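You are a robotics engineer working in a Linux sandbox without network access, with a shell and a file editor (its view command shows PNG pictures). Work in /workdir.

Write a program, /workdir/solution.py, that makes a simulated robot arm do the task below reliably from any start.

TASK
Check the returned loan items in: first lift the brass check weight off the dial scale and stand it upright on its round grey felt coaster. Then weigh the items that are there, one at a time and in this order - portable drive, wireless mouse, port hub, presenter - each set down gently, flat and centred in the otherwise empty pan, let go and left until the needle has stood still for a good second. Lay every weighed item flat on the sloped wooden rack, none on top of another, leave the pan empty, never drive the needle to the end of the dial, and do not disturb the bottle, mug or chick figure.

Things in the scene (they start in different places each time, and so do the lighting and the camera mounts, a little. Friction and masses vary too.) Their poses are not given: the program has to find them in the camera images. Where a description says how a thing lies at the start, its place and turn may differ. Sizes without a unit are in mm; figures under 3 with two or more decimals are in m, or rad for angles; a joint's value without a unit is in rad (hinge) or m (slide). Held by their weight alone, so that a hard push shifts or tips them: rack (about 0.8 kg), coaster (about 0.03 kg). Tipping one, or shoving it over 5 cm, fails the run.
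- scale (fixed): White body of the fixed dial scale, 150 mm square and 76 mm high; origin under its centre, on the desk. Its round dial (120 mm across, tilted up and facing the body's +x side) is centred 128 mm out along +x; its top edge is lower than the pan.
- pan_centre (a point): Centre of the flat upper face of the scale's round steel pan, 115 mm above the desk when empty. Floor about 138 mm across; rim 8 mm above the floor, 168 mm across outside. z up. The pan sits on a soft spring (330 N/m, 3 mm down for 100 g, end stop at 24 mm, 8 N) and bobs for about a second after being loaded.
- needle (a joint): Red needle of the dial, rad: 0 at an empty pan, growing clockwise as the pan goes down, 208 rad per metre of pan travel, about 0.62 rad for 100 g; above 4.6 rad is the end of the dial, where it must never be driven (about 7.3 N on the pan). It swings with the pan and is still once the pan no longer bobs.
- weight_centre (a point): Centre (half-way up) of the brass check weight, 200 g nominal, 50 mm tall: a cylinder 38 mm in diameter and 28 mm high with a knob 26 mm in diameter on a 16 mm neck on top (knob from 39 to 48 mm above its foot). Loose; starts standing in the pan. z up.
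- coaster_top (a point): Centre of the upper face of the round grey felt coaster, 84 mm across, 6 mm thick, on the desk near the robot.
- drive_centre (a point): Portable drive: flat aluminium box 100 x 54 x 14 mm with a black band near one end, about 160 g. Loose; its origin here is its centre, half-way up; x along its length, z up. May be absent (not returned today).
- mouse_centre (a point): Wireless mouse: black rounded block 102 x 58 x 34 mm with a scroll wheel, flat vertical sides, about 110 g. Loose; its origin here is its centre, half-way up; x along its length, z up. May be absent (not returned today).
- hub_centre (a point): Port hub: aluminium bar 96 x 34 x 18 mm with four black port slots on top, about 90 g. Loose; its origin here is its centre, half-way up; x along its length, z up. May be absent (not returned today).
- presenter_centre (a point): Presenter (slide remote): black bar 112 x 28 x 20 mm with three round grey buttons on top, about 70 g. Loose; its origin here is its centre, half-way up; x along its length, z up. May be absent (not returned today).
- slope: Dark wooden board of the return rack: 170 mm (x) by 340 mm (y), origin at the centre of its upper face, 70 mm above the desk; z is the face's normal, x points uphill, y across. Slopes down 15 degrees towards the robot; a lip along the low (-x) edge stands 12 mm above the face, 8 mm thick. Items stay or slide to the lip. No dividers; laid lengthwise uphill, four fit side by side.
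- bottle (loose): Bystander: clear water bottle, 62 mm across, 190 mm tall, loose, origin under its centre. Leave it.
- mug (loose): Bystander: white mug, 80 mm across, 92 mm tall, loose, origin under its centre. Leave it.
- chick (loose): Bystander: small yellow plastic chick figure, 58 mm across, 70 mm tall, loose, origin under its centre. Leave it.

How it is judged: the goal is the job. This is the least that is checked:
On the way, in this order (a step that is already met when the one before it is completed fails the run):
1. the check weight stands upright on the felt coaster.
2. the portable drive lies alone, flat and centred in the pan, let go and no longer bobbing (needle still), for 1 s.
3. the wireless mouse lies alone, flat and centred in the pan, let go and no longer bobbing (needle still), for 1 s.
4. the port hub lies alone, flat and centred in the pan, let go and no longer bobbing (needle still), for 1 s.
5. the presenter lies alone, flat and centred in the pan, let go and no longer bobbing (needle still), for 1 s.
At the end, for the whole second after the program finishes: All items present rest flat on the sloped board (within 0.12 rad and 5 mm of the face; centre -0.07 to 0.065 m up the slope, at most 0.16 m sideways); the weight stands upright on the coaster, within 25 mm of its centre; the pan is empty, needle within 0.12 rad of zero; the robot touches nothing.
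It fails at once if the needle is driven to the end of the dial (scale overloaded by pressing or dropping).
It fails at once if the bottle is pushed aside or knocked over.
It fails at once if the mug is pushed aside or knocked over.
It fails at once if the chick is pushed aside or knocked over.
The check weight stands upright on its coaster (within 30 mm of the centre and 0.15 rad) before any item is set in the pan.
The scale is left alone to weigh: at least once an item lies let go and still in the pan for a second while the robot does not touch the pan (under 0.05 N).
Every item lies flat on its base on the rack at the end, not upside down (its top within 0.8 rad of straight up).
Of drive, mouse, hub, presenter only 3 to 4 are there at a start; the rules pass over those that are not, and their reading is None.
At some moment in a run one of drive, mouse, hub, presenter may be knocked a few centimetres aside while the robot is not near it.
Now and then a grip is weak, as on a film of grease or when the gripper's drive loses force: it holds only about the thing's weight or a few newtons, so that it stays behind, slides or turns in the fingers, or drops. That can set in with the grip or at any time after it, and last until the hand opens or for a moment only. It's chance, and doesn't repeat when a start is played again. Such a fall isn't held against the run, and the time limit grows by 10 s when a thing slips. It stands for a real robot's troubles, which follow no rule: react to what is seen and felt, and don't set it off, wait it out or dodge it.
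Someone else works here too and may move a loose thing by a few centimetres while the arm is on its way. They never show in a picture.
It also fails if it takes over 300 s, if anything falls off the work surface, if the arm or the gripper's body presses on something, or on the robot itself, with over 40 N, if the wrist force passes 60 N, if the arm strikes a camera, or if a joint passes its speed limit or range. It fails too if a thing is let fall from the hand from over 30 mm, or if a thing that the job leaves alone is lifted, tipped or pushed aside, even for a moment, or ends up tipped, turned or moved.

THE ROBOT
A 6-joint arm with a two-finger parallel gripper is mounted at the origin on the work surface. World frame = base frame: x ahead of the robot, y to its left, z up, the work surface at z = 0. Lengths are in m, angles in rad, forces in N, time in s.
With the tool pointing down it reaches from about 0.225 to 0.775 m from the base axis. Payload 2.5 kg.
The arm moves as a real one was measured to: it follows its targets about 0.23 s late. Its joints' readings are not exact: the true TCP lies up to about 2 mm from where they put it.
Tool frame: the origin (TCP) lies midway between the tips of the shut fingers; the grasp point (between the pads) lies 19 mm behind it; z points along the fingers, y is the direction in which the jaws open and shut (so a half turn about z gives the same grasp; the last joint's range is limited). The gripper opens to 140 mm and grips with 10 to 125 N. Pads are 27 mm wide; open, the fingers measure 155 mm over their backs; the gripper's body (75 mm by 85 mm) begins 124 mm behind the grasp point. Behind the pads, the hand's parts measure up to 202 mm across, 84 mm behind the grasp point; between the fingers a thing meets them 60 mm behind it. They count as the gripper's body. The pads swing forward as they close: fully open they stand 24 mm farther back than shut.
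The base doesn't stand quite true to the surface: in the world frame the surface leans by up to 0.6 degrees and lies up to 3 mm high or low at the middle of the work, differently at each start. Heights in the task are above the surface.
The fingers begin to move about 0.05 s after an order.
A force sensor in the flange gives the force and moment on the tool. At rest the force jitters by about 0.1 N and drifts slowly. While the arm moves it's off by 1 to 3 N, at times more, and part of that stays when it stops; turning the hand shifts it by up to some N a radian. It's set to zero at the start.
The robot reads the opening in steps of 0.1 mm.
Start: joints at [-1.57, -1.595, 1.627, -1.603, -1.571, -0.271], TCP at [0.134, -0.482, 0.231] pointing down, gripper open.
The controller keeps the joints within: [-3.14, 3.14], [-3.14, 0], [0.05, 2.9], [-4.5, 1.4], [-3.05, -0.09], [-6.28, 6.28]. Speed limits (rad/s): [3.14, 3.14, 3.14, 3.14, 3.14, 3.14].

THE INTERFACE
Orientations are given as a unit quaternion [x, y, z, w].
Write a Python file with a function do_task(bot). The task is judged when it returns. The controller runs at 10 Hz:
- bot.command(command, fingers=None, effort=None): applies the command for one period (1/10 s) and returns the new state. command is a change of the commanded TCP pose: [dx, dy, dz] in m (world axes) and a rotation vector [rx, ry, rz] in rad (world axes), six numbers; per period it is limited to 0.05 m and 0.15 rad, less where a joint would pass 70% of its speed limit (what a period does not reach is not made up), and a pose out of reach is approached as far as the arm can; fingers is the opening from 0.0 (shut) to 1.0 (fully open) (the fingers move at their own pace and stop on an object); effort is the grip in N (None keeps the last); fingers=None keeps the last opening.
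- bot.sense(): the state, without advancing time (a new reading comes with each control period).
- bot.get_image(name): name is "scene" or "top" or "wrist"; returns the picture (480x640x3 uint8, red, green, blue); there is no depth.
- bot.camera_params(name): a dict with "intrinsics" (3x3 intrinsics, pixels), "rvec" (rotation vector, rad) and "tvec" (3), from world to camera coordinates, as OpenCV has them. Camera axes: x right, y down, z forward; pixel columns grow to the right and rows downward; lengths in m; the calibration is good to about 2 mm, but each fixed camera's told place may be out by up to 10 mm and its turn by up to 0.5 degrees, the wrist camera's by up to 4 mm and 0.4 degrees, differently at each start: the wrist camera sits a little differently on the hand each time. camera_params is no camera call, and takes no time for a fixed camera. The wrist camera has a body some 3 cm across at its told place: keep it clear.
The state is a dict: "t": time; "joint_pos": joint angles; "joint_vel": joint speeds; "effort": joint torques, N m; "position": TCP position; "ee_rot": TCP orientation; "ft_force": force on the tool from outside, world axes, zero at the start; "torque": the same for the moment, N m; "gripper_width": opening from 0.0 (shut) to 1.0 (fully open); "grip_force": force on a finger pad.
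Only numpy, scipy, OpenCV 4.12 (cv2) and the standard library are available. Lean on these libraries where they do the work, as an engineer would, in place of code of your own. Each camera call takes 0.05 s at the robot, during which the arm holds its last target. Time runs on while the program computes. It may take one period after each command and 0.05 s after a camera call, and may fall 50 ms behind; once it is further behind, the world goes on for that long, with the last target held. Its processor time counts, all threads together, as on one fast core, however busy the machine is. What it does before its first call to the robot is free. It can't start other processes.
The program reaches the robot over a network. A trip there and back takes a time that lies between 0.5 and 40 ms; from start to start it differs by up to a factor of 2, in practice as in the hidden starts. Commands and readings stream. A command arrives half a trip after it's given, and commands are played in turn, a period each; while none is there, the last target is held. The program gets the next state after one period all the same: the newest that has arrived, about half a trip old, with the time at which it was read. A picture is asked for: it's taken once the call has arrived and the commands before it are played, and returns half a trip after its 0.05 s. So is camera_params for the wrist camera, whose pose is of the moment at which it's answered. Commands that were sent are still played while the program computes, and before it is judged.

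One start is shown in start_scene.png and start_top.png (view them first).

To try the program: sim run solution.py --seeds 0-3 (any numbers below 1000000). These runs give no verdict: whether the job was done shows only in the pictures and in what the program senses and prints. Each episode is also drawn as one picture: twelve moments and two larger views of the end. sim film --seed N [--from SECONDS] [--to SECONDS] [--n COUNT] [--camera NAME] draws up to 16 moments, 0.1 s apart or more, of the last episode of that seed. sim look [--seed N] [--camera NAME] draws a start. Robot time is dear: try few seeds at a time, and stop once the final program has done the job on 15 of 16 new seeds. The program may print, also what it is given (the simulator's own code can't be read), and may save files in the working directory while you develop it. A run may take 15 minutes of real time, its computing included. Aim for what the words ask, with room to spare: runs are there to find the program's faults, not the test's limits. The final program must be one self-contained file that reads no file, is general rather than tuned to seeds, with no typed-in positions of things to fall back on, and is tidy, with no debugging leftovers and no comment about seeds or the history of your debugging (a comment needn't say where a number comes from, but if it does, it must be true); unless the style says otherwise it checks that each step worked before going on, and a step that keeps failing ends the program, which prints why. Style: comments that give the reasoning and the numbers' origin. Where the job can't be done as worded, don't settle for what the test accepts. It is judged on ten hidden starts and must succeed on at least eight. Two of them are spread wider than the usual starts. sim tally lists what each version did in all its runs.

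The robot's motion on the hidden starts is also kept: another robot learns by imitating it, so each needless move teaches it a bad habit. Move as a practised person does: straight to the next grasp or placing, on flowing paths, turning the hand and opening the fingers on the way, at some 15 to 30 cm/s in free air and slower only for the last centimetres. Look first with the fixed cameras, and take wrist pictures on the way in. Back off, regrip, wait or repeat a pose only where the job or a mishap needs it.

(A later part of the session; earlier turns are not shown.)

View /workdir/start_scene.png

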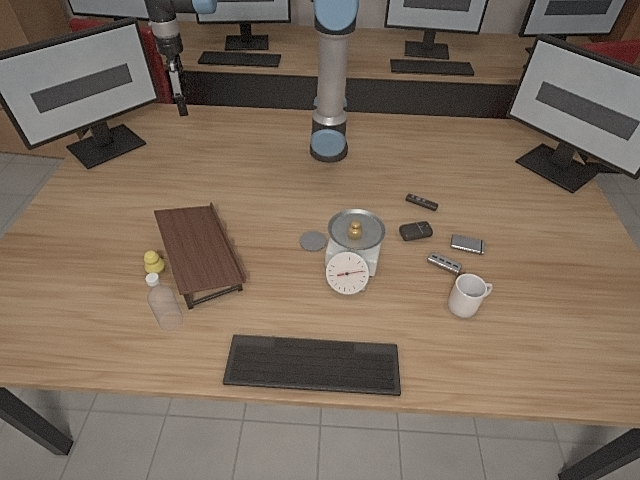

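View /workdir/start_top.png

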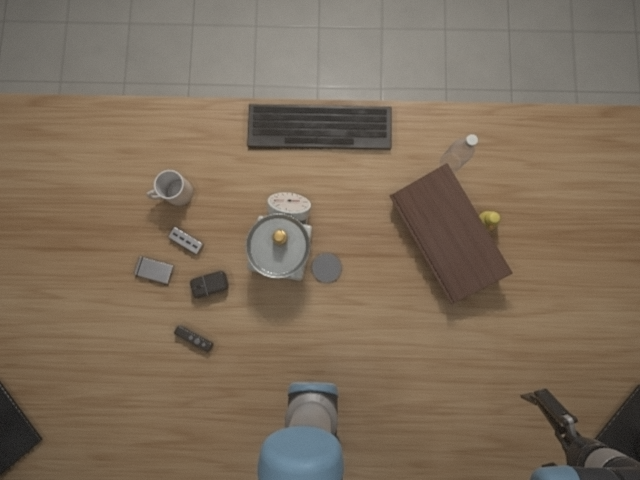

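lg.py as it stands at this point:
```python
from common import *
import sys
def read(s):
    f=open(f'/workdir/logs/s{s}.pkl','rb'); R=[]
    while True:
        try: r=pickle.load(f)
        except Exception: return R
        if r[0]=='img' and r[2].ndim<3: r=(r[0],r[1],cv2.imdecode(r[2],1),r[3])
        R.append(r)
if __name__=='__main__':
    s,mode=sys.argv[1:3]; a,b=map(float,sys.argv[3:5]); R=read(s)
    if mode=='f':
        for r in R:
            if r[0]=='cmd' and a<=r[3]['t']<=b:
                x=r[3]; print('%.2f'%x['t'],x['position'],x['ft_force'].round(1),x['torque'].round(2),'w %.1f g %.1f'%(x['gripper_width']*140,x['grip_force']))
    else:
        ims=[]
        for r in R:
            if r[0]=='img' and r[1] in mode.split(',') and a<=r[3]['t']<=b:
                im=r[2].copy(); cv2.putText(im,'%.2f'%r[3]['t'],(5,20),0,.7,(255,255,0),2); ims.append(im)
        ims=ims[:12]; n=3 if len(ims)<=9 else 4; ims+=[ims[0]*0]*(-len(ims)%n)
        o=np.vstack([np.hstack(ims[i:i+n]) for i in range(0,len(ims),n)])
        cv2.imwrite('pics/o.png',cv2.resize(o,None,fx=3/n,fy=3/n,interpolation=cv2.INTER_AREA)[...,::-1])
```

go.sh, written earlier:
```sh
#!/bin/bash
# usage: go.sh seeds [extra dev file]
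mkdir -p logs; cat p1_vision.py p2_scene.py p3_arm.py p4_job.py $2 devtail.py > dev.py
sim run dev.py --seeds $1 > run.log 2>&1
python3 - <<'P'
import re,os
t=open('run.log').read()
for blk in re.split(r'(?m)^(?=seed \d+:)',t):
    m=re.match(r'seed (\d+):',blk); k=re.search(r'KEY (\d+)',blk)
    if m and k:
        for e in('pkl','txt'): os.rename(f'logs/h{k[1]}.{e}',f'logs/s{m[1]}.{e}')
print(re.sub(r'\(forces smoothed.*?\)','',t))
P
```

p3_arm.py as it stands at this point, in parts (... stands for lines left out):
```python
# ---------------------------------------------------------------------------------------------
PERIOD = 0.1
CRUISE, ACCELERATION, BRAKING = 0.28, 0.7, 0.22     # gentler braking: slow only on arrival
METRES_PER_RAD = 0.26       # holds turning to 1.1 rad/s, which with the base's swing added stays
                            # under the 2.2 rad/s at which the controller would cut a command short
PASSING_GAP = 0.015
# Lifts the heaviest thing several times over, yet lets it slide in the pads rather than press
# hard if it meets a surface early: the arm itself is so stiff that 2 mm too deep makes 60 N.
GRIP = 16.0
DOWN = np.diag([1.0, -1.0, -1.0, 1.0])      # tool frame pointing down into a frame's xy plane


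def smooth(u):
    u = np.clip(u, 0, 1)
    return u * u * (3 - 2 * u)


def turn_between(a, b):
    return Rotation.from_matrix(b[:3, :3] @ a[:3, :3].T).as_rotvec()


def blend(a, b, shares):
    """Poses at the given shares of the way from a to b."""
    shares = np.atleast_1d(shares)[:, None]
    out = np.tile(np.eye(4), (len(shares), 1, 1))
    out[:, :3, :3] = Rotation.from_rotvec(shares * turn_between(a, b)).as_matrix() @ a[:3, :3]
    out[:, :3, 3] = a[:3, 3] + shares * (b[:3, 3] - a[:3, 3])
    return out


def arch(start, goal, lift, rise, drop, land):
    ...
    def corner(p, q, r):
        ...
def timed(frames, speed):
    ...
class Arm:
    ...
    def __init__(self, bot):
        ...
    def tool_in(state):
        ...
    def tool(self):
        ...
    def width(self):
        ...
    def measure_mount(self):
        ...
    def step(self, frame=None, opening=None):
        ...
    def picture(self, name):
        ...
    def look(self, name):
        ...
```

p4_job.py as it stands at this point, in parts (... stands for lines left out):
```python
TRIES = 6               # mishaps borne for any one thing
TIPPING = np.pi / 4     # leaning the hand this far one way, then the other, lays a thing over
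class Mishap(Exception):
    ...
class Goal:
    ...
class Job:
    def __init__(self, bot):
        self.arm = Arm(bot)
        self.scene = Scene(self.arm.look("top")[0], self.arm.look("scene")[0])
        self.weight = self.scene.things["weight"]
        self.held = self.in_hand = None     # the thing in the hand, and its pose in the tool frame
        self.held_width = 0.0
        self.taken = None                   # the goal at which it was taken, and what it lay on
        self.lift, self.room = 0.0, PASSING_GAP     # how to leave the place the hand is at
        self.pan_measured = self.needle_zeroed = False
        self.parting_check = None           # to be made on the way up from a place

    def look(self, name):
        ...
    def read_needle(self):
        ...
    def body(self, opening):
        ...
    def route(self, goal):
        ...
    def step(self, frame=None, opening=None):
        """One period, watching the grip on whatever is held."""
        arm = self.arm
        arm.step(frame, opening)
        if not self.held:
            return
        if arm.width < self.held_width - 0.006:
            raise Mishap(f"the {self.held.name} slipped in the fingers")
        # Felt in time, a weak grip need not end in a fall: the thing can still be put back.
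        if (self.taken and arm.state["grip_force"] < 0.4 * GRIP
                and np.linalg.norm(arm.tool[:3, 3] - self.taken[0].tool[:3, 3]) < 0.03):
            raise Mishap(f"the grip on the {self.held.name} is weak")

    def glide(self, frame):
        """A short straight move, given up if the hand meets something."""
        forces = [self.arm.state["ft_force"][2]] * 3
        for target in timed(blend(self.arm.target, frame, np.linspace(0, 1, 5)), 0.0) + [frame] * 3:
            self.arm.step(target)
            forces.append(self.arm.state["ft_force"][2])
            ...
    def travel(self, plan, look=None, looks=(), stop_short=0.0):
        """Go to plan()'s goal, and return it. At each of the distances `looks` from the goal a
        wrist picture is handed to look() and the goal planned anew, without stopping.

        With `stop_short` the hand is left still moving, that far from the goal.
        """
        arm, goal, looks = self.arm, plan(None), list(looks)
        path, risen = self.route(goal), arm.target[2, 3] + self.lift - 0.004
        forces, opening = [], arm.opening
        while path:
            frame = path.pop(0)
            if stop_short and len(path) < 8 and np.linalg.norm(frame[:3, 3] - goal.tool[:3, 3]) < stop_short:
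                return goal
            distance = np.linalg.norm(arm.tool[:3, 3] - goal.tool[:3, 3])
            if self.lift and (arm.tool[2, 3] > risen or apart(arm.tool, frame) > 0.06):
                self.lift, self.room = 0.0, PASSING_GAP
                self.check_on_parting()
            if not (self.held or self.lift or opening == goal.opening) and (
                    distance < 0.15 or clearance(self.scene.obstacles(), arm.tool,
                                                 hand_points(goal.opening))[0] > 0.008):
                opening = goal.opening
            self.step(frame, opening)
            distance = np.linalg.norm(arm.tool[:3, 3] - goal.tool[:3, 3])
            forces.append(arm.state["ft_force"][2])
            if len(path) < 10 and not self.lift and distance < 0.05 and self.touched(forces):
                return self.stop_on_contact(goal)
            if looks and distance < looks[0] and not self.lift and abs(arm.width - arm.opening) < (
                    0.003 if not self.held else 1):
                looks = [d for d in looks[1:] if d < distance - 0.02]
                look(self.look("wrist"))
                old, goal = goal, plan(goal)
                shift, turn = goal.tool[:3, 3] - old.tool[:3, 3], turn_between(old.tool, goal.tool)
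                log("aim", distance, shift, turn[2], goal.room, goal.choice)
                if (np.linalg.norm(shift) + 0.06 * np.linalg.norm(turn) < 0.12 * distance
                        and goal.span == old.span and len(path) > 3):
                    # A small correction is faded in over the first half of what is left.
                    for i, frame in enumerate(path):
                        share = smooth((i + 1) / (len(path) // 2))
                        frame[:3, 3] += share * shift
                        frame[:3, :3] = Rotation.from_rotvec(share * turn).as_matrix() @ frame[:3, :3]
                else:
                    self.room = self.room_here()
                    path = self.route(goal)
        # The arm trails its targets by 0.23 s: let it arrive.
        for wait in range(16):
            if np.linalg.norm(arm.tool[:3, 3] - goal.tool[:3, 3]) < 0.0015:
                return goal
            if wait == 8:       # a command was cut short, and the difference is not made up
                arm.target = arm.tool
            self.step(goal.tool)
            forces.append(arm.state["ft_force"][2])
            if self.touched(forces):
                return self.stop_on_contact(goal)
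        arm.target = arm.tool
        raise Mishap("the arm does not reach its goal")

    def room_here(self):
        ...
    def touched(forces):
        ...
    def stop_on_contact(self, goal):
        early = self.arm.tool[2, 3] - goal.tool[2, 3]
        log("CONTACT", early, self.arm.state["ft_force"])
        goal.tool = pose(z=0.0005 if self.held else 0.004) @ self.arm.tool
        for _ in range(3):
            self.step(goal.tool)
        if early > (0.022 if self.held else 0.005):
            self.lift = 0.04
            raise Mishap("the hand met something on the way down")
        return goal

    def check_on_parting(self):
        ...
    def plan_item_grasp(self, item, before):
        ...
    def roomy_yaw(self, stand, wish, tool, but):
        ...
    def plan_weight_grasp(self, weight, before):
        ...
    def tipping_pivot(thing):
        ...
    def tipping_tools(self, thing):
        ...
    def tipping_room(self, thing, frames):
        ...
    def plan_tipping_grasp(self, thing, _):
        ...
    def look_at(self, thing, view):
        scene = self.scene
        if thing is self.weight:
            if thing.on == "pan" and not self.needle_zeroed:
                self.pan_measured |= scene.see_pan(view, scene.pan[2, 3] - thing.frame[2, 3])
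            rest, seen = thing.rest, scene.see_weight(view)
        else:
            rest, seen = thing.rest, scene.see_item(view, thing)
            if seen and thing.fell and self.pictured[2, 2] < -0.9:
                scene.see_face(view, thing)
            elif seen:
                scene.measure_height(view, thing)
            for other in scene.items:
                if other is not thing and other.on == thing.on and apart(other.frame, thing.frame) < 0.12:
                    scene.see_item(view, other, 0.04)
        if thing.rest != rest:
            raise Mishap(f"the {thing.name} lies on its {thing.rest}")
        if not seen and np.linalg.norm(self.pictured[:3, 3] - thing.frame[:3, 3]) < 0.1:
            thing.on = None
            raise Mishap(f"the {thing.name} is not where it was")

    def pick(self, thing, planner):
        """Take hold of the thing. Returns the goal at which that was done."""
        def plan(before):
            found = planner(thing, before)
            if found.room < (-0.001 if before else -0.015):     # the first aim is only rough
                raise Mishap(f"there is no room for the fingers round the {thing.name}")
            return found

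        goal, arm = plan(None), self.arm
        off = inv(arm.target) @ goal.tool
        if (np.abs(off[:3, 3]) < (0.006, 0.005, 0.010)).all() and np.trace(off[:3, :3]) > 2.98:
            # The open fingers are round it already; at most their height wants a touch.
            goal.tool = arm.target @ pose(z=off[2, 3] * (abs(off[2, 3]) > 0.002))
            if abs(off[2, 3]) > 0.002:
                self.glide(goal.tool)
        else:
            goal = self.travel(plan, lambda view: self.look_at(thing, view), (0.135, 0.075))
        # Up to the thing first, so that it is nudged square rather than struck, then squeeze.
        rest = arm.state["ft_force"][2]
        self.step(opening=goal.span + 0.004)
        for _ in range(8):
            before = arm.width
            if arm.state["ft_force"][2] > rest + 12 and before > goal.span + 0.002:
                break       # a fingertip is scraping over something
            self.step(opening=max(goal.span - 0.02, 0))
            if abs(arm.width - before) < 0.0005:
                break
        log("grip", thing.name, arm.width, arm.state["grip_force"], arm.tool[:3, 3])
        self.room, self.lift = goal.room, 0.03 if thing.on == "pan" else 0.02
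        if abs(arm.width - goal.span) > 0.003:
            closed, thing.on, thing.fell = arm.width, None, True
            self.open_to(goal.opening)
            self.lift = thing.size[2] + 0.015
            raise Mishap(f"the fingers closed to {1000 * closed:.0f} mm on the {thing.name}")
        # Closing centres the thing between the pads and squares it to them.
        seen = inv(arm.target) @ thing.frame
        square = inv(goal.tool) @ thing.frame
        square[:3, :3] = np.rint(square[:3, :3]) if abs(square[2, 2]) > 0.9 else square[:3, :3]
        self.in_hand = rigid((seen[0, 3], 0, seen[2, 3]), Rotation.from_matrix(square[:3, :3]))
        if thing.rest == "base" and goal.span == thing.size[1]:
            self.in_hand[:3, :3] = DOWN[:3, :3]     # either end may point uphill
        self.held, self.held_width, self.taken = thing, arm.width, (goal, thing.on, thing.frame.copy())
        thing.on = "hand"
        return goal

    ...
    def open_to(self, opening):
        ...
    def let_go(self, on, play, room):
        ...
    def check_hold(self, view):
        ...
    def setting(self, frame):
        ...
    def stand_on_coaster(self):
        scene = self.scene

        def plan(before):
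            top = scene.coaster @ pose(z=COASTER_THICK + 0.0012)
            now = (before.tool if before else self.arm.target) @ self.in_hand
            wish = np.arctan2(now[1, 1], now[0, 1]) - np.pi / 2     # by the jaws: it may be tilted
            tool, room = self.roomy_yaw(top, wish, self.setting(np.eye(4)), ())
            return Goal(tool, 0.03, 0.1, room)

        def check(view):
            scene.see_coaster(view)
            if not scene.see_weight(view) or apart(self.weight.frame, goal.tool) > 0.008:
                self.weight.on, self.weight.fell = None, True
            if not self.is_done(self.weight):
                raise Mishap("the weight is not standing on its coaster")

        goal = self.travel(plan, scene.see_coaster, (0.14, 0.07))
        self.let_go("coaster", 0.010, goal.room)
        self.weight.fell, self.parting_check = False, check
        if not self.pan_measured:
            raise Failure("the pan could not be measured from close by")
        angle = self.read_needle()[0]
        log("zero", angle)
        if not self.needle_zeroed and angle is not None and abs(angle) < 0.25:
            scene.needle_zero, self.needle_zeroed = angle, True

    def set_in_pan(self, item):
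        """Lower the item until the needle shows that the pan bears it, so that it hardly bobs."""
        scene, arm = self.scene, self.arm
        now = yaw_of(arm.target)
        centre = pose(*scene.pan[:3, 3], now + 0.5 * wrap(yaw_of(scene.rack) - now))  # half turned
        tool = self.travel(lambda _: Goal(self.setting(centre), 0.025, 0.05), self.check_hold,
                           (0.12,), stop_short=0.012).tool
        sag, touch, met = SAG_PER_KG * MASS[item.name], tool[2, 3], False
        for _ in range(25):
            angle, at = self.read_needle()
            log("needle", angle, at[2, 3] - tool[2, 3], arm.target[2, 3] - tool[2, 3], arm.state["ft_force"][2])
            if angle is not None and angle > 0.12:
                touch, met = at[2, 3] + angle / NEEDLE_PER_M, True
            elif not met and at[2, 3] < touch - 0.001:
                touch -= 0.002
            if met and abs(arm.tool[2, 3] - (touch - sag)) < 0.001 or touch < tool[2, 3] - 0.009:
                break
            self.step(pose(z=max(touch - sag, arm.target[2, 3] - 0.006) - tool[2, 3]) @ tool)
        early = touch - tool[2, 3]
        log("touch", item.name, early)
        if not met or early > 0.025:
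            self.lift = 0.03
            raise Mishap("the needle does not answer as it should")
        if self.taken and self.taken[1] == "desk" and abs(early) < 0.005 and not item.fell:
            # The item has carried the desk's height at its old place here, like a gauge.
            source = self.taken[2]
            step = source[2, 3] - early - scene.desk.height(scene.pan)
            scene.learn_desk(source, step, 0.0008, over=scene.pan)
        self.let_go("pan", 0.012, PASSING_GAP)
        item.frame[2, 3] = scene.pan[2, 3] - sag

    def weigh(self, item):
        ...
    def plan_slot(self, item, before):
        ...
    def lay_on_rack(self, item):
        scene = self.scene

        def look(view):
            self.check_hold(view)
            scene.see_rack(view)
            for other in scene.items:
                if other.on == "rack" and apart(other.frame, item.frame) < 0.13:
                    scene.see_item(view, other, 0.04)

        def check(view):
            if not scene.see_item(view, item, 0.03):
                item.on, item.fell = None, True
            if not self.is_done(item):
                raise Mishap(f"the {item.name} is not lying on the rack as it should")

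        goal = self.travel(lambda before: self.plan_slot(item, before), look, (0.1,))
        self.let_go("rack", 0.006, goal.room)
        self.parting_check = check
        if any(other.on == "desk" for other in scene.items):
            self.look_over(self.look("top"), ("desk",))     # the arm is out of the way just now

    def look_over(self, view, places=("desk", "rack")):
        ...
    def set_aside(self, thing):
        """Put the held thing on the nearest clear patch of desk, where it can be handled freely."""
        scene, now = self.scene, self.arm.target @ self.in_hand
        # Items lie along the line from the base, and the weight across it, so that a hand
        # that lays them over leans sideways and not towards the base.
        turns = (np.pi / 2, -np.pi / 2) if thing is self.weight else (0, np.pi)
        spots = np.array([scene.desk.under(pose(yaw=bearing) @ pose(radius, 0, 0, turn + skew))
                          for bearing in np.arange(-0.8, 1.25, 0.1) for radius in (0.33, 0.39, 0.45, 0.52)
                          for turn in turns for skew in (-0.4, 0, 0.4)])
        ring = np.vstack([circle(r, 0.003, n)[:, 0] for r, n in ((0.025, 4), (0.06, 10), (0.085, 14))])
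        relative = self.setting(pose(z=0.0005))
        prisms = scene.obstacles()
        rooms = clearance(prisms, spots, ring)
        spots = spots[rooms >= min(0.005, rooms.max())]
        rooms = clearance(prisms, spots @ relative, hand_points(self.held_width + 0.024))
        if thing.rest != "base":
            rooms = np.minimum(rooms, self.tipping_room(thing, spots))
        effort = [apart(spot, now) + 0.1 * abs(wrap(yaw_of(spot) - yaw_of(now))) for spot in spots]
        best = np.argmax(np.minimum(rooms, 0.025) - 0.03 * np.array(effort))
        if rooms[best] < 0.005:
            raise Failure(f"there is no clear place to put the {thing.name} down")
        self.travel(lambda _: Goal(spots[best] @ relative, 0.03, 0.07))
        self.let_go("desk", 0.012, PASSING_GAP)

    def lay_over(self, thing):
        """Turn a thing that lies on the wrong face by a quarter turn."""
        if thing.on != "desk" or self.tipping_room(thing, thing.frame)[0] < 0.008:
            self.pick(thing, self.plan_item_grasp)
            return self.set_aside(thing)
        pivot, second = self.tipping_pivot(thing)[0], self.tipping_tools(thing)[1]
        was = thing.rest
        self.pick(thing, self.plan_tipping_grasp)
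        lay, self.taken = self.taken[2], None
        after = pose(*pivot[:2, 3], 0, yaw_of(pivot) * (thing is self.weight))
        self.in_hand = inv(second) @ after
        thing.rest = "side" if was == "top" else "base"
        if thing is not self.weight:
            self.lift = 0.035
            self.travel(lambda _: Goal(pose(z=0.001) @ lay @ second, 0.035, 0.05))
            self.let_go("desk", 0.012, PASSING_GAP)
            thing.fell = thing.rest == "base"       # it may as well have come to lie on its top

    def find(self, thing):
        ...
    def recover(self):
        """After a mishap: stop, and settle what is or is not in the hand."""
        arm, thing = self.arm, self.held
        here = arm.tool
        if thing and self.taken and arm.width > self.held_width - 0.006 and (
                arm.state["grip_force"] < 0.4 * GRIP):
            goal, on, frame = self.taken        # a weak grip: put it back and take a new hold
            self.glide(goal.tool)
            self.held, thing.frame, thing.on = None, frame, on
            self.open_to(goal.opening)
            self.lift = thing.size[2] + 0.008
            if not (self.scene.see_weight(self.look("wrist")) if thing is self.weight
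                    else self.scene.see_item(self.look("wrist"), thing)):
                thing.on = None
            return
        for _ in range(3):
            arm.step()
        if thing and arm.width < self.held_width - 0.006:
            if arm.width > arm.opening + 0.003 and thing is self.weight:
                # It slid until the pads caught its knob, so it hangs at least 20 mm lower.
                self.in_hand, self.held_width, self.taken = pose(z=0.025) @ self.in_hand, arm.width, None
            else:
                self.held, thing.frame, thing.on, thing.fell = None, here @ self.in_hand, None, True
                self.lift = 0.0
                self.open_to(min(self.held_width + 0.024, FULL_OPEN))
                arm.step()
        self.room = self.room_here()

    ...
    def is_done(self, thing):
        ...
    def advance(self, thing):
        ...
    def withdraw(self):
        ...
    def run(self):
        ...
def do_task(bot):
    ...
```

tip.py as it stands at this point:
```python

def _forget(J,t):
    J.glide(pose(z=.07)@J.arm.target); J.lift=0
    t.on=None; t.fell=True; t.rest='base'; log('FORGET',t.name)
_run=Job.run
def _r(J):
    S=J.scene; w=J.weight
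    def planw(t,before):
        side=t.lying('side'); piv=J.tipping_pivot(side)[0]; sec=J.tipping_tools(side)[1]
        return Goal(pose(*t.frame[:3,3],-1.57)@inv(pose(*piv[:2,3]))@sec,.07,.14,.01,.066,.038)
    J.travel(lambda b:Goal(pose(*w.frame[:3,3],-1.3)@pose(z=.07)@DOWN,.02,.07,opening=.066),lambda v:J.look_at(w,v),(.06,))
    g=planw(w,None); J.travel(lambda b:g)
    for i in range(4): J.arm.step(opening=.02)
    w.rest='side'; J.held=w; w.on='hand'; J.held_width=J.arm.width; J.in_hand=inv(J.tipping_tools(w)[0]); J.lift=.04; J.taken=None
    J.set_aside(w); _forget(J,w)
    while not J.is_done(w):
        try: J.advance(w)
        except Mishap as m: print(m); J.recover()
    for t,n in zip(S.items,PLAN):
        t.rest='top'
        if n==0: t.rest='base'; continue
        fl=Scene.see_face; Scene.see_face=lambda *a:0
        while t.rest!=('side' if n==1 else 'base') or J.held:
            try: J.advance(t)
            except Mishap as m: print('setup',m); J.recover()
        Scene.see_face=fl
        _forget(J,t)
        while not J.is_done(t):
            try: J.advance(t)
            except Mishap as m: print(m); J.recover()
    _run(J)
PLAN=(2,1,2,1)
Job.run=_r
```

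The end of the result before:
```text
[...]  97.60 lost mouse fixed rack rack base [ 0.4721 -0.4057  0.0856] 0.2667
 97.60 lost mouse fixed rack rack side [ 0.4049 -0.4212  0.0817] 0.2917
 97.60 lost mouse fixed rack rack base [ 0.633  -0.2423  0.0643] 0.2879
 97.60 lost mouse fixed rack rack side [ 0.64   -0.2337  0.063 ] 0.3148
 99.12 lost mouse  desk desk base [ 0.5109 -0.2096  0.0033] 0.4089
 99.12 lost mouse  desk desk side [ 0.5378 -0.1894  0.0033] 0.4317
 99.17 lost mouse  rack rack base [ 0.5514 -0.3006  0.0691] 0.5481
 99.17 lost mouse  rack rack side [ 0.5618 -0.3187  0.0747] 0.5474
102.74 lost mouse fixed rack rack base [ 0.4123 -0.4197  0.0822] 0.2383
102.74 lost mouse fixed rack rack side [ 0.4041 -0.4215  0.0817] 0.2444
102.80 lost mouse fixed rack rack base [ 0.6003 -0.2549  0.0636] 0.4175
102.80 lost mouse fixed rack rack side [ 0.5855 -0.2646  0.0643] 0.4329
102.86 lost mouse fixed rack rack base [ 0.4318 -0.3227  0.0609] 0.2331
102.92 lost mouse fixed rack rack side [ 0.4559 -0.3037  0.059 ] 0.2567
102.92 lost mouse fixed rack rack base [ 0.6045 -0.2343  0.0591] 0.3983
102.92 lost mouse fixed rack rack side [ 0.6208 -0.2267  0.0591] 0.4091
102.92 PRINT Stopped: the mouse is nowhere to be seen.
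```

```bash
cd /workdir; python3 lg.py 6 wrist 11 41; cp pics/o.png pics/o1.png; python3 lg.py 6 wrist,top 93 104; sim film --seed 6 --from 6 --to 50 --n 16 --camera scene; python3 lg.py 6 f 37.6 39
```

View /workdir/pics/o1.png

View /workdir/pics/o.png

```text
picture: /workdir/pics/part_2_6.png
37.67 [0.4553 0.25   0.0307] [-5.5 -8.9  3.9] [ 1.2   0.06 -0.48] w 124.0 g 0.0
37.77 [0.4553 0.25   0.0302] [-5.4 -9.   3.3] [ 1.2   0.06 -0.48] w 124.0 g 0.0
37.88 [0.4553 0.25   0.03  ] [-5.  -9.4  3.5] [ 1.2   0.07 -0.46] w 116.1 g 0.0
37.98 [0.4554 0.2499 0.0301] [-5.1 -6.5  9.7] [ 0.37  0.21 -0.65] w 98.8 g 18.1
38.08 [0.4554 0.25   0.0301] [-4.9 -8.9  6.7] [ 0.45  0.12 -0.48] w 98.8 g 18.0
38.17 [0.4554 0.25   0.0301] [-4.5 -9.2  4.2] [ 1.06 -0.05 -0.31] w 98.8 g 17.9
38.27 [0.4552 0.25   0.031 ] [-4.3 -9.3  2. ] [ 1.43  0.1  -0.42] w 99.5 g 6.5
38.38 [0.4552 0.2499 0.0352] [-4.5 -8.9  2.3] [ 1.41  0.06 -0.39] w 99.6 g 5.9
38.48 [0.4552 0.25   0.044 ] [-5.6 -8.2  2.6] [ 1.34  0.16 -0.53] w 99.5 g 3.3
38.58 [0.4553 0.2502 0.0552] [-5.1 -8.8  2.7] [ 1.26  0.07 -0.44] w 82.4 g 0.0
38.67 [0.4553 0.2501 0.0647] [-4.2 -8.7  3.6] [ 1.09  0.08 -0.45] w 80.0 g 0.0
38.77 [0.4554 0.2499 0.0709] [-4.6 -9.8  3.8] [ 1.    0.08 -0.47] w 80.0 g 0.0
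38.88 [0.4554 0.2499 0.0739] [-5.2 -8.7  3.2] [ 1.03  0.09 -0.45] w 80.0 g 0.0
38.98 [0.4553 0.25   0.0752] [-5.2 -8.9  3.5] [ 1.01  0.07 -0.47] w 87.9 g 0.0
```

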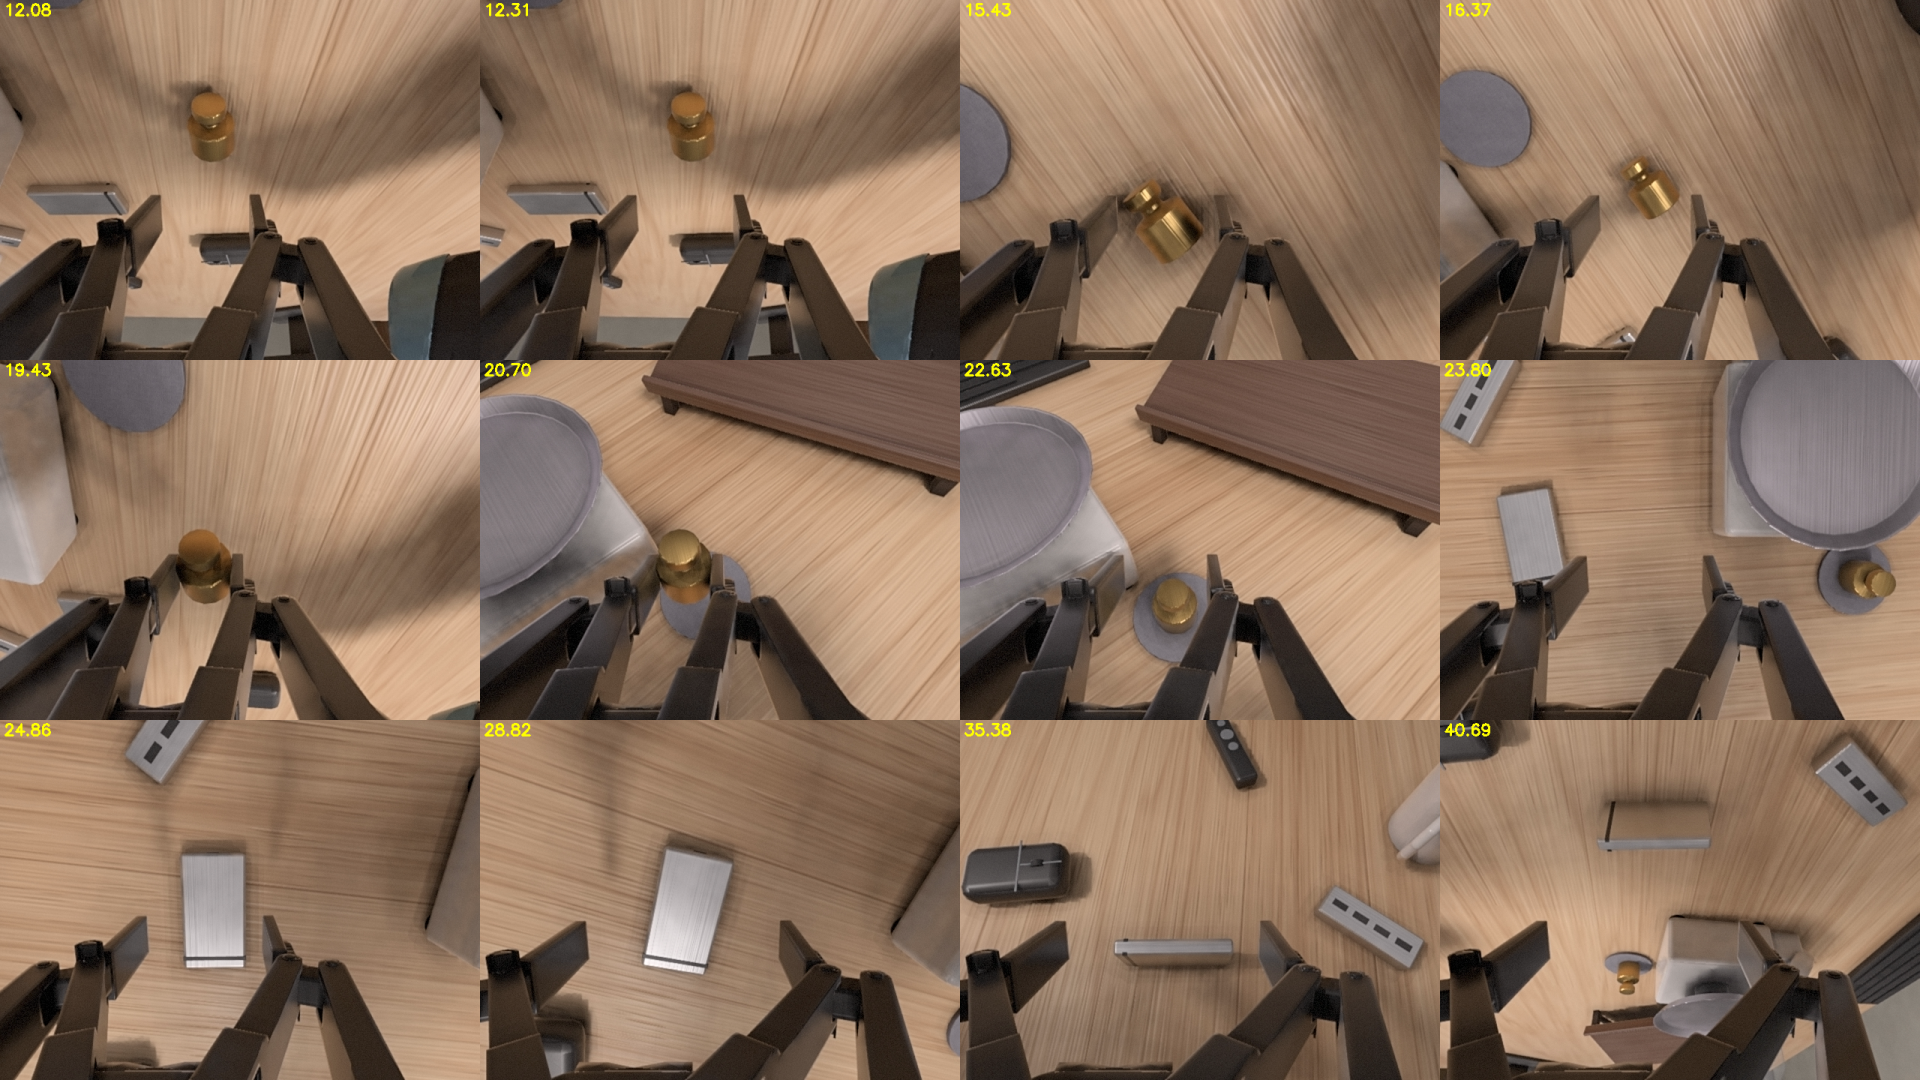

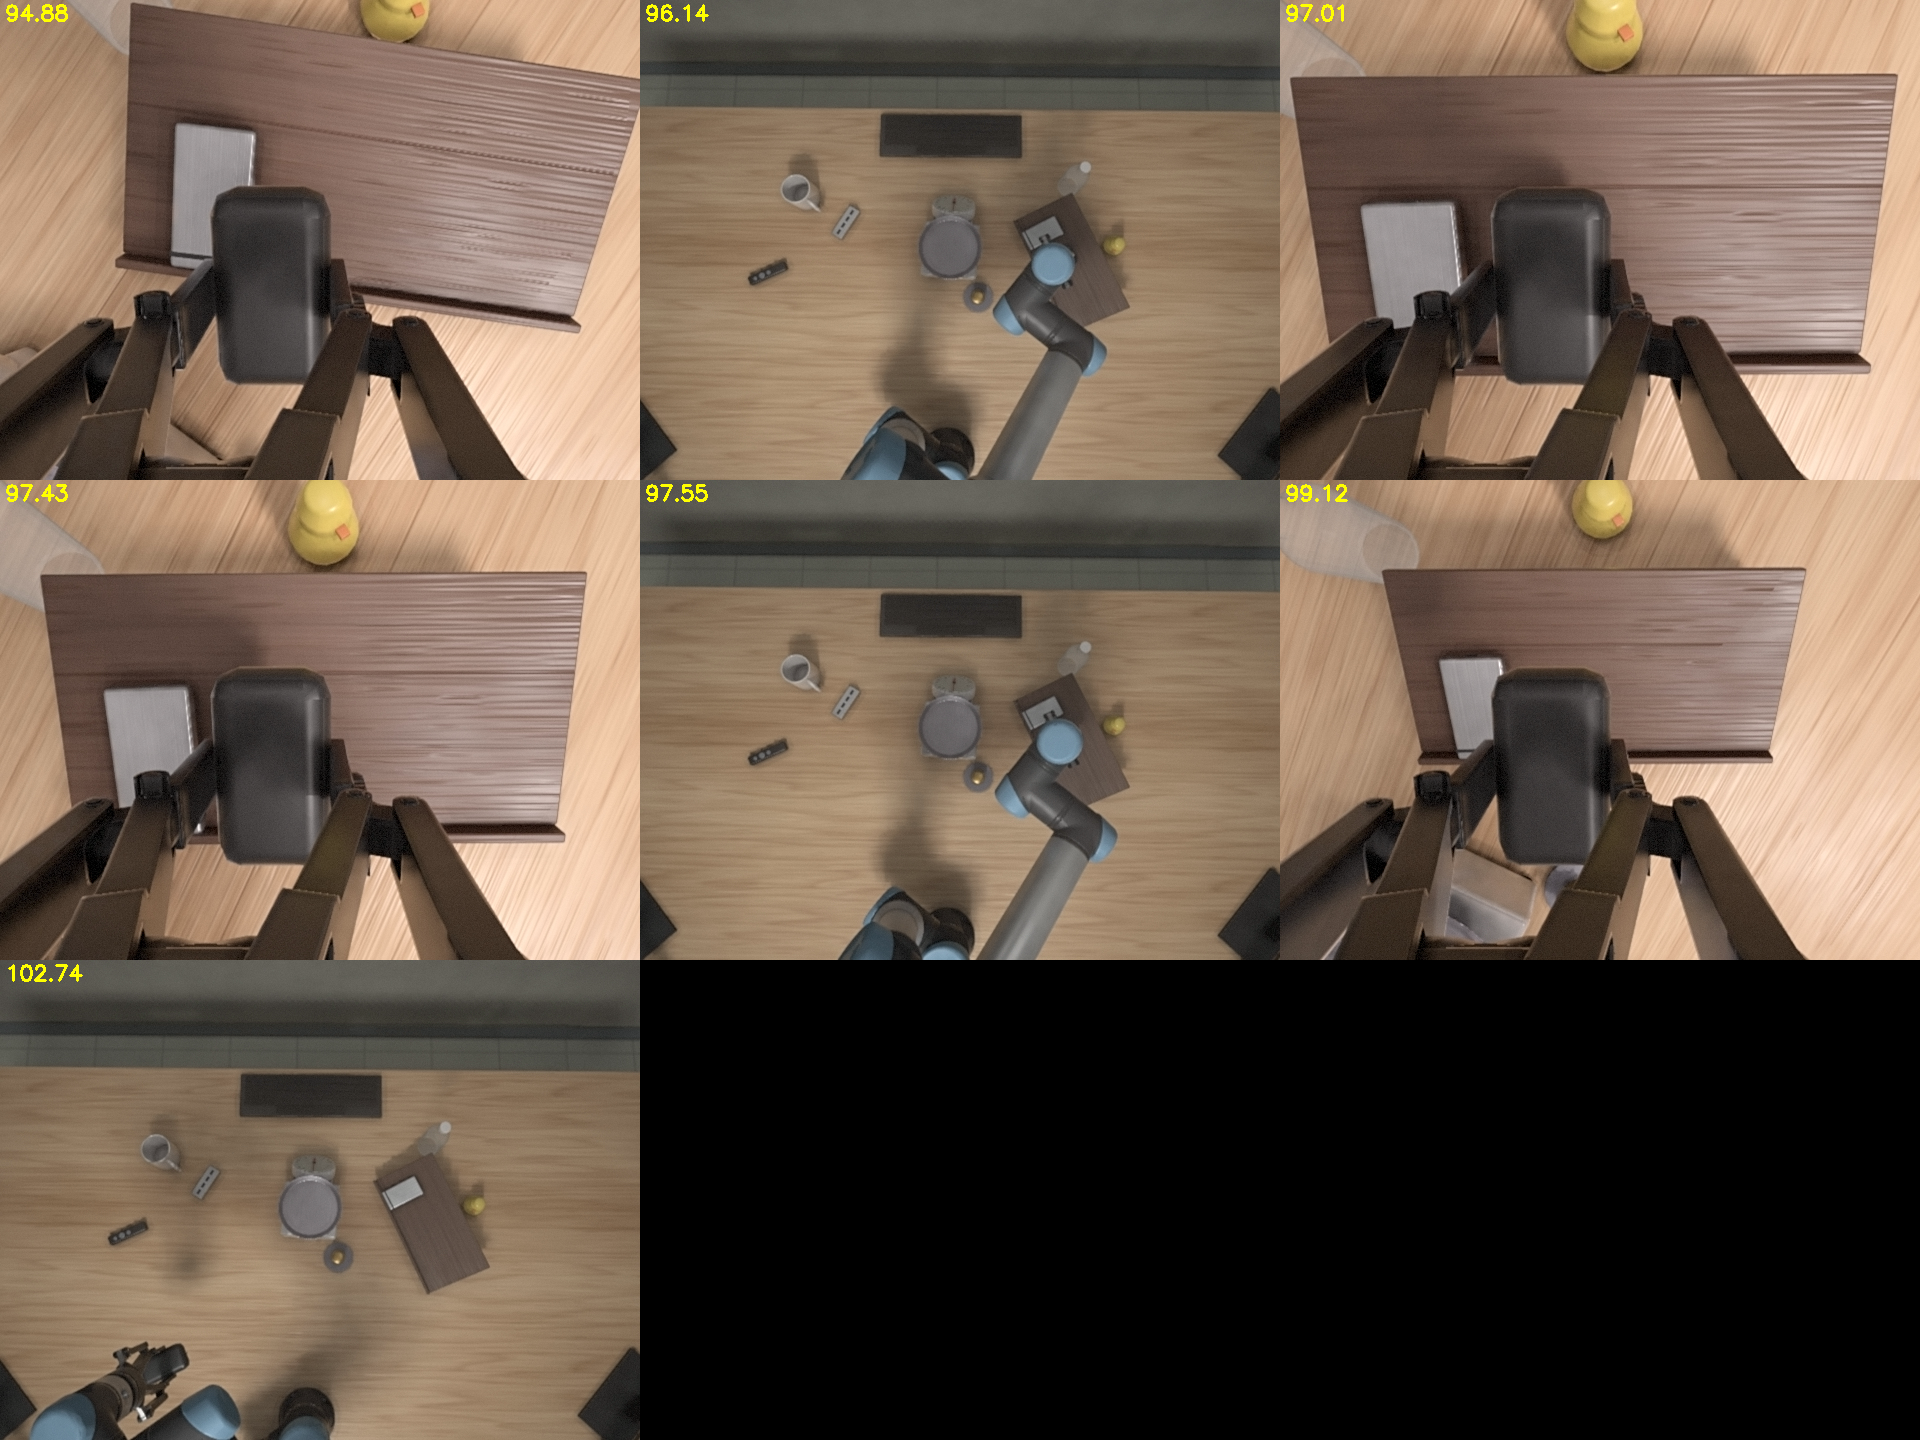

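```bash
cd /workdir; python3 - <<'E'
t=open('p3_arm.py').read()
t=t.replace("GRIP = 16.0","GRIP = 13.0").replace("so stiff that 2 mm too deep makes 60 N","so stiff that 2 mm too deep passes 60 N")
open('p3_arm.py','w').write(t)
t=open('p4_job.py').read()
i=t.index("        if arm.width < self.held_width - 0.006:\n            raise"); j=t.index("    def glide")
t=t[:i]+'''        if arm.width < self.held_width - 0.006:
            raise Mishap(f"the {self.held.name} slipped in the fingers")
        # Felt at the start of a lift, a weak grip need not end in a fall from higher up: the
        # thing has hardly left its place, so let it be and take a new hold.
        if self.taken and arm.state["grip_force"] < 0.6 * GRIP and np.linalg.norm(
                (arm.tool @ self.in_hand - self.taken[1])[:3, 3]) < 0.008:
            thing, self.held = self.held, None
            thing.on, thing.frame = self.taken
            arm.step(arm.tool, self.held_width + 0.02)
            self.lift = 0.0
            raise Mishap(f"the grip on the {thing.name} is weak")

'''+t[j:]
i=t.index("            distance = np.linalg.norm(arm.tool[:3, 3] - goal.tool[:3, 3])\n            if self.lift and"); j=t.index("                look(self.look(\"wrist\"))")
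t=t[:i]+'''            if self.lift and (arm.tool[2, 3] > risen or apart(arm.tool, frame) > 0.06):
                self.lift, self.room = 0.0, PASSING_GAP
                self.check_on_parting()
            if not (self.held or self.lift or opening == goal.opening) and (
                    separation(arm.tool, goal.tool) < 0.15
                    or clearance(self.scene.obstacles(), arm.tool, hand_points(goal.opening))[0] > 0.008):
                opening = goal.opening
            self.step(frame, opening)
            distance = separation(arm.tool, goal.tool)
            forces.append(arm.state["ft_force"][2])
            if len(path) < 10 and not self.lift and distance < 0.05 and self.touched(forces):
                return self.stop_on_contact(goal)
            fingers_still = self.held or abs(arm.width - arm.opening) < 0.003
            if looks and distance < looks[0] and fingers_still and not self.lift:
                looks = [d for d in looks[1:] if d < distance - 0.02]
'''+t[j:]
t=t.replace("if stop_short and len(path) < 8 and np.linalg.norm(frame[:3, 3] - goal.tool[:3, 3]) < stop_short:","if len(path) < 8 and separation(frame, goal.tool) < stop_short:")
t=t.replace("if np.linalg.norm(arm.tool[:3, 3] - goal.tool[:3, 3]) < 0.0015:","if separation(arm.tool, goal.tool) < 0.0015:")
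t=t.replace('''            goal = self.travel(plan, lambda view: self.look_at(thing, view), (0.135, 0.075))
''','''            goal = self.travel(plan, lambda view: self.look_at(thing, view), (0.135, 0.075))
        if thing.fell and thing.rest == "base":
            self.look_at(thing, self.look("wrist"))     # which face is up must be known first
        self.parting_check = None
''')
t=t.replace("self.taken = None                   # the goal at which it was taken, and what it lay on","self.taken = None                   # what it lay on and its pose there, while it has not slid")
t=t.replace("(goal, thing.on, thing.frame.copy())","(thing.on, thing.frame.copy())").replace('self.taken[1] == "desk"','self.taken[0] == "desk"').replace("source = self.taken[2]","source = self.taken[1]").replace("lay, self.taken = self.taken[2], None","lay, self.taken = self.taken[1], None")
t=t.replace('''        thing.on = "hand"
        return goal
''','''        thing.on, thing.fell = "hand", False
''').replace('''"""Take hold of the thing. Returns the goal at which that was done."""''','''"""Take hold of the thing as planner(thing, goal so far) has it."""''')
t=t.replace("and abs(early) < 0.005 and not item.fell:","and abs(early) < 0.005:")
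t=t.replace("Goal(pose(z=0.001) @ lay @ second","Goal(pose(z=0.004) @ lay @ second")
t=t.replace("self.weight.fell, self.parting_check = False, check","self.parting_check = check")
i=t.index("        if thing and self.taken and arm.width >"); j=t.index("        for _ in range(3):\n            arm.step()\n        if thing and")
t=t[:i]+t[j:]
t=t.replace("if seen and thing.fell and self.pictured[2, 2] < -0.9:","if seen and thing.fell and self.pictured[:3, 2] @ thing.frame[:3, 2] < -0.93:")
t=t.replace("relative = self.setting(pose(z=0.0005))","relative = self.setting(pose(z=0.002))")
open('p4_job.py','w').write(t)
t=open('p3_arm.py').read()
t=t.replace('''def blend(''','''def separation(a, b):
    """How far the hand is from one pose to another, counting the turn as well."""
    return max(np.linalg.norm(a[:3, 3] - b[:3, 3]), 0.2 * np.linalg.norm(turn_between(a, b)))


def blend(''')
open('p3_arm.py','w').write(t)
E
sed -i 's/^PLAN=.*/PLAN=(0,2,1,2)/; s/Scene.see_face=lambda \*a:0/Scene.see_face=lambda s,v,i:setattr(i,"fell",False)/' tip.py
python3 lg.py 6 wrist 24.8 25 ; cp pics/o.png pics/o1.png; python3 - <<'E'
from lg import *
R=[r for r in read(6) if r[0]=='img' and r[1]=='wrist']
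g=lambda t:min(R,key=lambda r:abs(r[3]['t']-t))[2]
cv2.imwrite('pics/o.png',np.hstack([cv2.resize(g(t)[y:y+240,180:400],None,fx=2.2,fy=2.2,interpolation=cv2.INTER_CUBIC) for t,y in((24.86,160),(56.79,160),(35.38,200),(41.46,100))])[...,::-1])
E
./go.sh 16 tip.py; cut -c1-170 logs/s16.txt | grep -E "PRINT|FORGET|found|face|CONTACT|grip|lost"
```

View /workdir/pics/o.png

```text
seed 16: ran (149.2 s, 1.02 s of it while the program computed)
  peaks : {'wrist_N': 5.84, 'joint_speed': 0.63}; upsets: ['coaster was moved 20 mm at 3.8 s']
  printed:
    KEY 17689191
    setup the mouse slipped in the fingers
    mouse: 126 g
    the hub lies on its top
    hub: 97 g
    the presenter lies on its top
    presenter: 84 g
    drive: 201 g
    All items are weighed and on the rack.
seed 16 drawn, picture: /workdir/pics/film_37_16.png
1 run

 11.85 FORGET weight
 11.97 lost weight  desk desk base [0.3297 0.0035 0.0027] 1.0474
 11.97 lost weight  desk desk side [0.33   0.003  0.0027] 1.0920
 11.97 lost weight  rack desk base [ 0.333   0.0297 -0.0185] 0.9510
 11.97 lost weight  rack desk side [ 0.3335  0.0289 -0.0185] 0.9101
 11.97 found weight desk side [0.33   0.003  0.0027] 1.0920
 13.69 grip weight 0.0365 15.4487 [0.33   0.0148 0.0208]
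 20.77 grip mouse 0.0574 13.8620 [0.403  0.4539 0.0103]
 21.27 PRINT setup the mouse slipped in the fingers
 22.10 lost mouse  desk desk base [0.4023 0.4531 0.0034] 1.0000
 22.10 lost mouse  desk desk side [0.4121 0.4492 0.0034] 0.8089
 22.10 lost mouse  rack desk base [ 0.3916  0.4597 -0.1157] 0.6244
 22.15 lost mouse  rack desk side [ 0.3451  0.4575 -0.1216] 0.5258
 22.15 found mouse desk base [0.4023 0.4531 0.0034] 1.0400
 23.45 FORGET mouse
 23.57 lost mouse  desk desk base [0.4022 0.4533 0.0034] 1.0000
 23.57 lost mouse  desk desk side [0.4027 0.4509 0.0034] 0.7759
 23.63 lost mouse  rack desk base [ 0.4035  0.4549 -0.1129] 0.6946
 23.63 lost mouse  rack desk side [ 0.3704  0.4393 -0.1139] 0.5300
 23.63 found mouse desk base [0.4022 0.4533 0.0034] 1.0400
 23.80 face mouse 0.8877
 25.67 grip mouse 0.0574 13.8203 [0.4029 0.4528 0.0103]
 31.52 PRINT mouse: 126 g
 31.82 grip mouse 0.0572 19.7704 [0.5525 0.053  0.1215]
 38.84 grip hub 0.0333 13.8626 [0.58   0.356  0.0068]
 44.97 grip hub 0.0952 13.8735 [0.2806 0.3487 0.0084]
 49.37 FORGET hub
 49.49 lost hub  desk desk base [0.272  0.3525 0.0013] 0.7437
 49.49 lost hub  desk desk side [0.2796 0.3489 0.0013] 0.9961
 49.49 lost hub  rack desk base [ 0.2681  0.3965 -0.116 ] 0.7199
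 49.49 lost hub  rack desk side [ 0.2753  0.3807 -0.1114] 0.6041
 49.49 found hub desk side [0.2796 0.3489 0.0013] 0.9961
 52.77 grip hub 0.0951 15.1357 [0.28   0.3459 0.0164]
 57.53 face hub -0.0070
 57.53 PRINT the hub lies on its top
 60.96 grip hub 0.0952 13.7940 [0.2788 0.3441 0.0084]
 67.48 grip hub 0.0951 15.0918 [0.2778 0.3423 0.0164]
 72.25 face hub 0.9964
 74.02 grip hub 0.0333 13.9110 [0.2761 0.3446 0.0065]
 79.95 PRINT hub: 97 g
 80.25 grip hub 0.0331 17.7099 [0.5525 0.053  0.1198]
 87.88 grip presenter 0.1110 15.5174 [0.3844 0.3245 0.0062]
 94.30 grip presenter 0.1111 14.9120 [0.3834 0.3249 0.0101]
 98.70 FORGET presenter
 98.83 lost presenter  desk desk base [0.381  0.3255 0.0021] 0.9652
 98.83 lost presenter  desk desk side [0.3834 0.3246 0.0021] 0.9202
 98.83 lost presenter  rack desk base [ 0.3434  0.3051 -0.0845] 0.5232
 98.83 lost presenter  rack desk side [ 0.3524  0.303  -0.0828] 0.4612
 98.83 found presenter desk base [0.381  0.3255 0.0021] 1.0052
100.45 face presenter 0.0308
100.45 PRINT the presenter lies on its top
103.88 grip presenter 0.1111 15.2109 [0.3844 0.3241 0.0061]
110.30 grip presenter 0.1111 14.9308 [0.3862 0.3241 0.0102]
115.07 face presenter 1.0000
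116.83 grip presenter 0.0273 14.1755 [0.382  0.3271 0.0076]
122.45 PRINT presenter: 84 g
122.75 grip presenter 0.0270 17.4768 [0.5525 0.053  0.1215]
129.93 grip drive 0.0532 14.0617 [0.5099 0.2682 0.0057]
135.50 PRINT drive: 201 g
135.80 grip drive 0.0529 18.5101 [0.5525 0.053  0.1168]
144.23 grip weight 0.0369 14.4406 [0.4197 0.1639 0.0177]
147.90 PRINT All items are weighed and on the rack.
```

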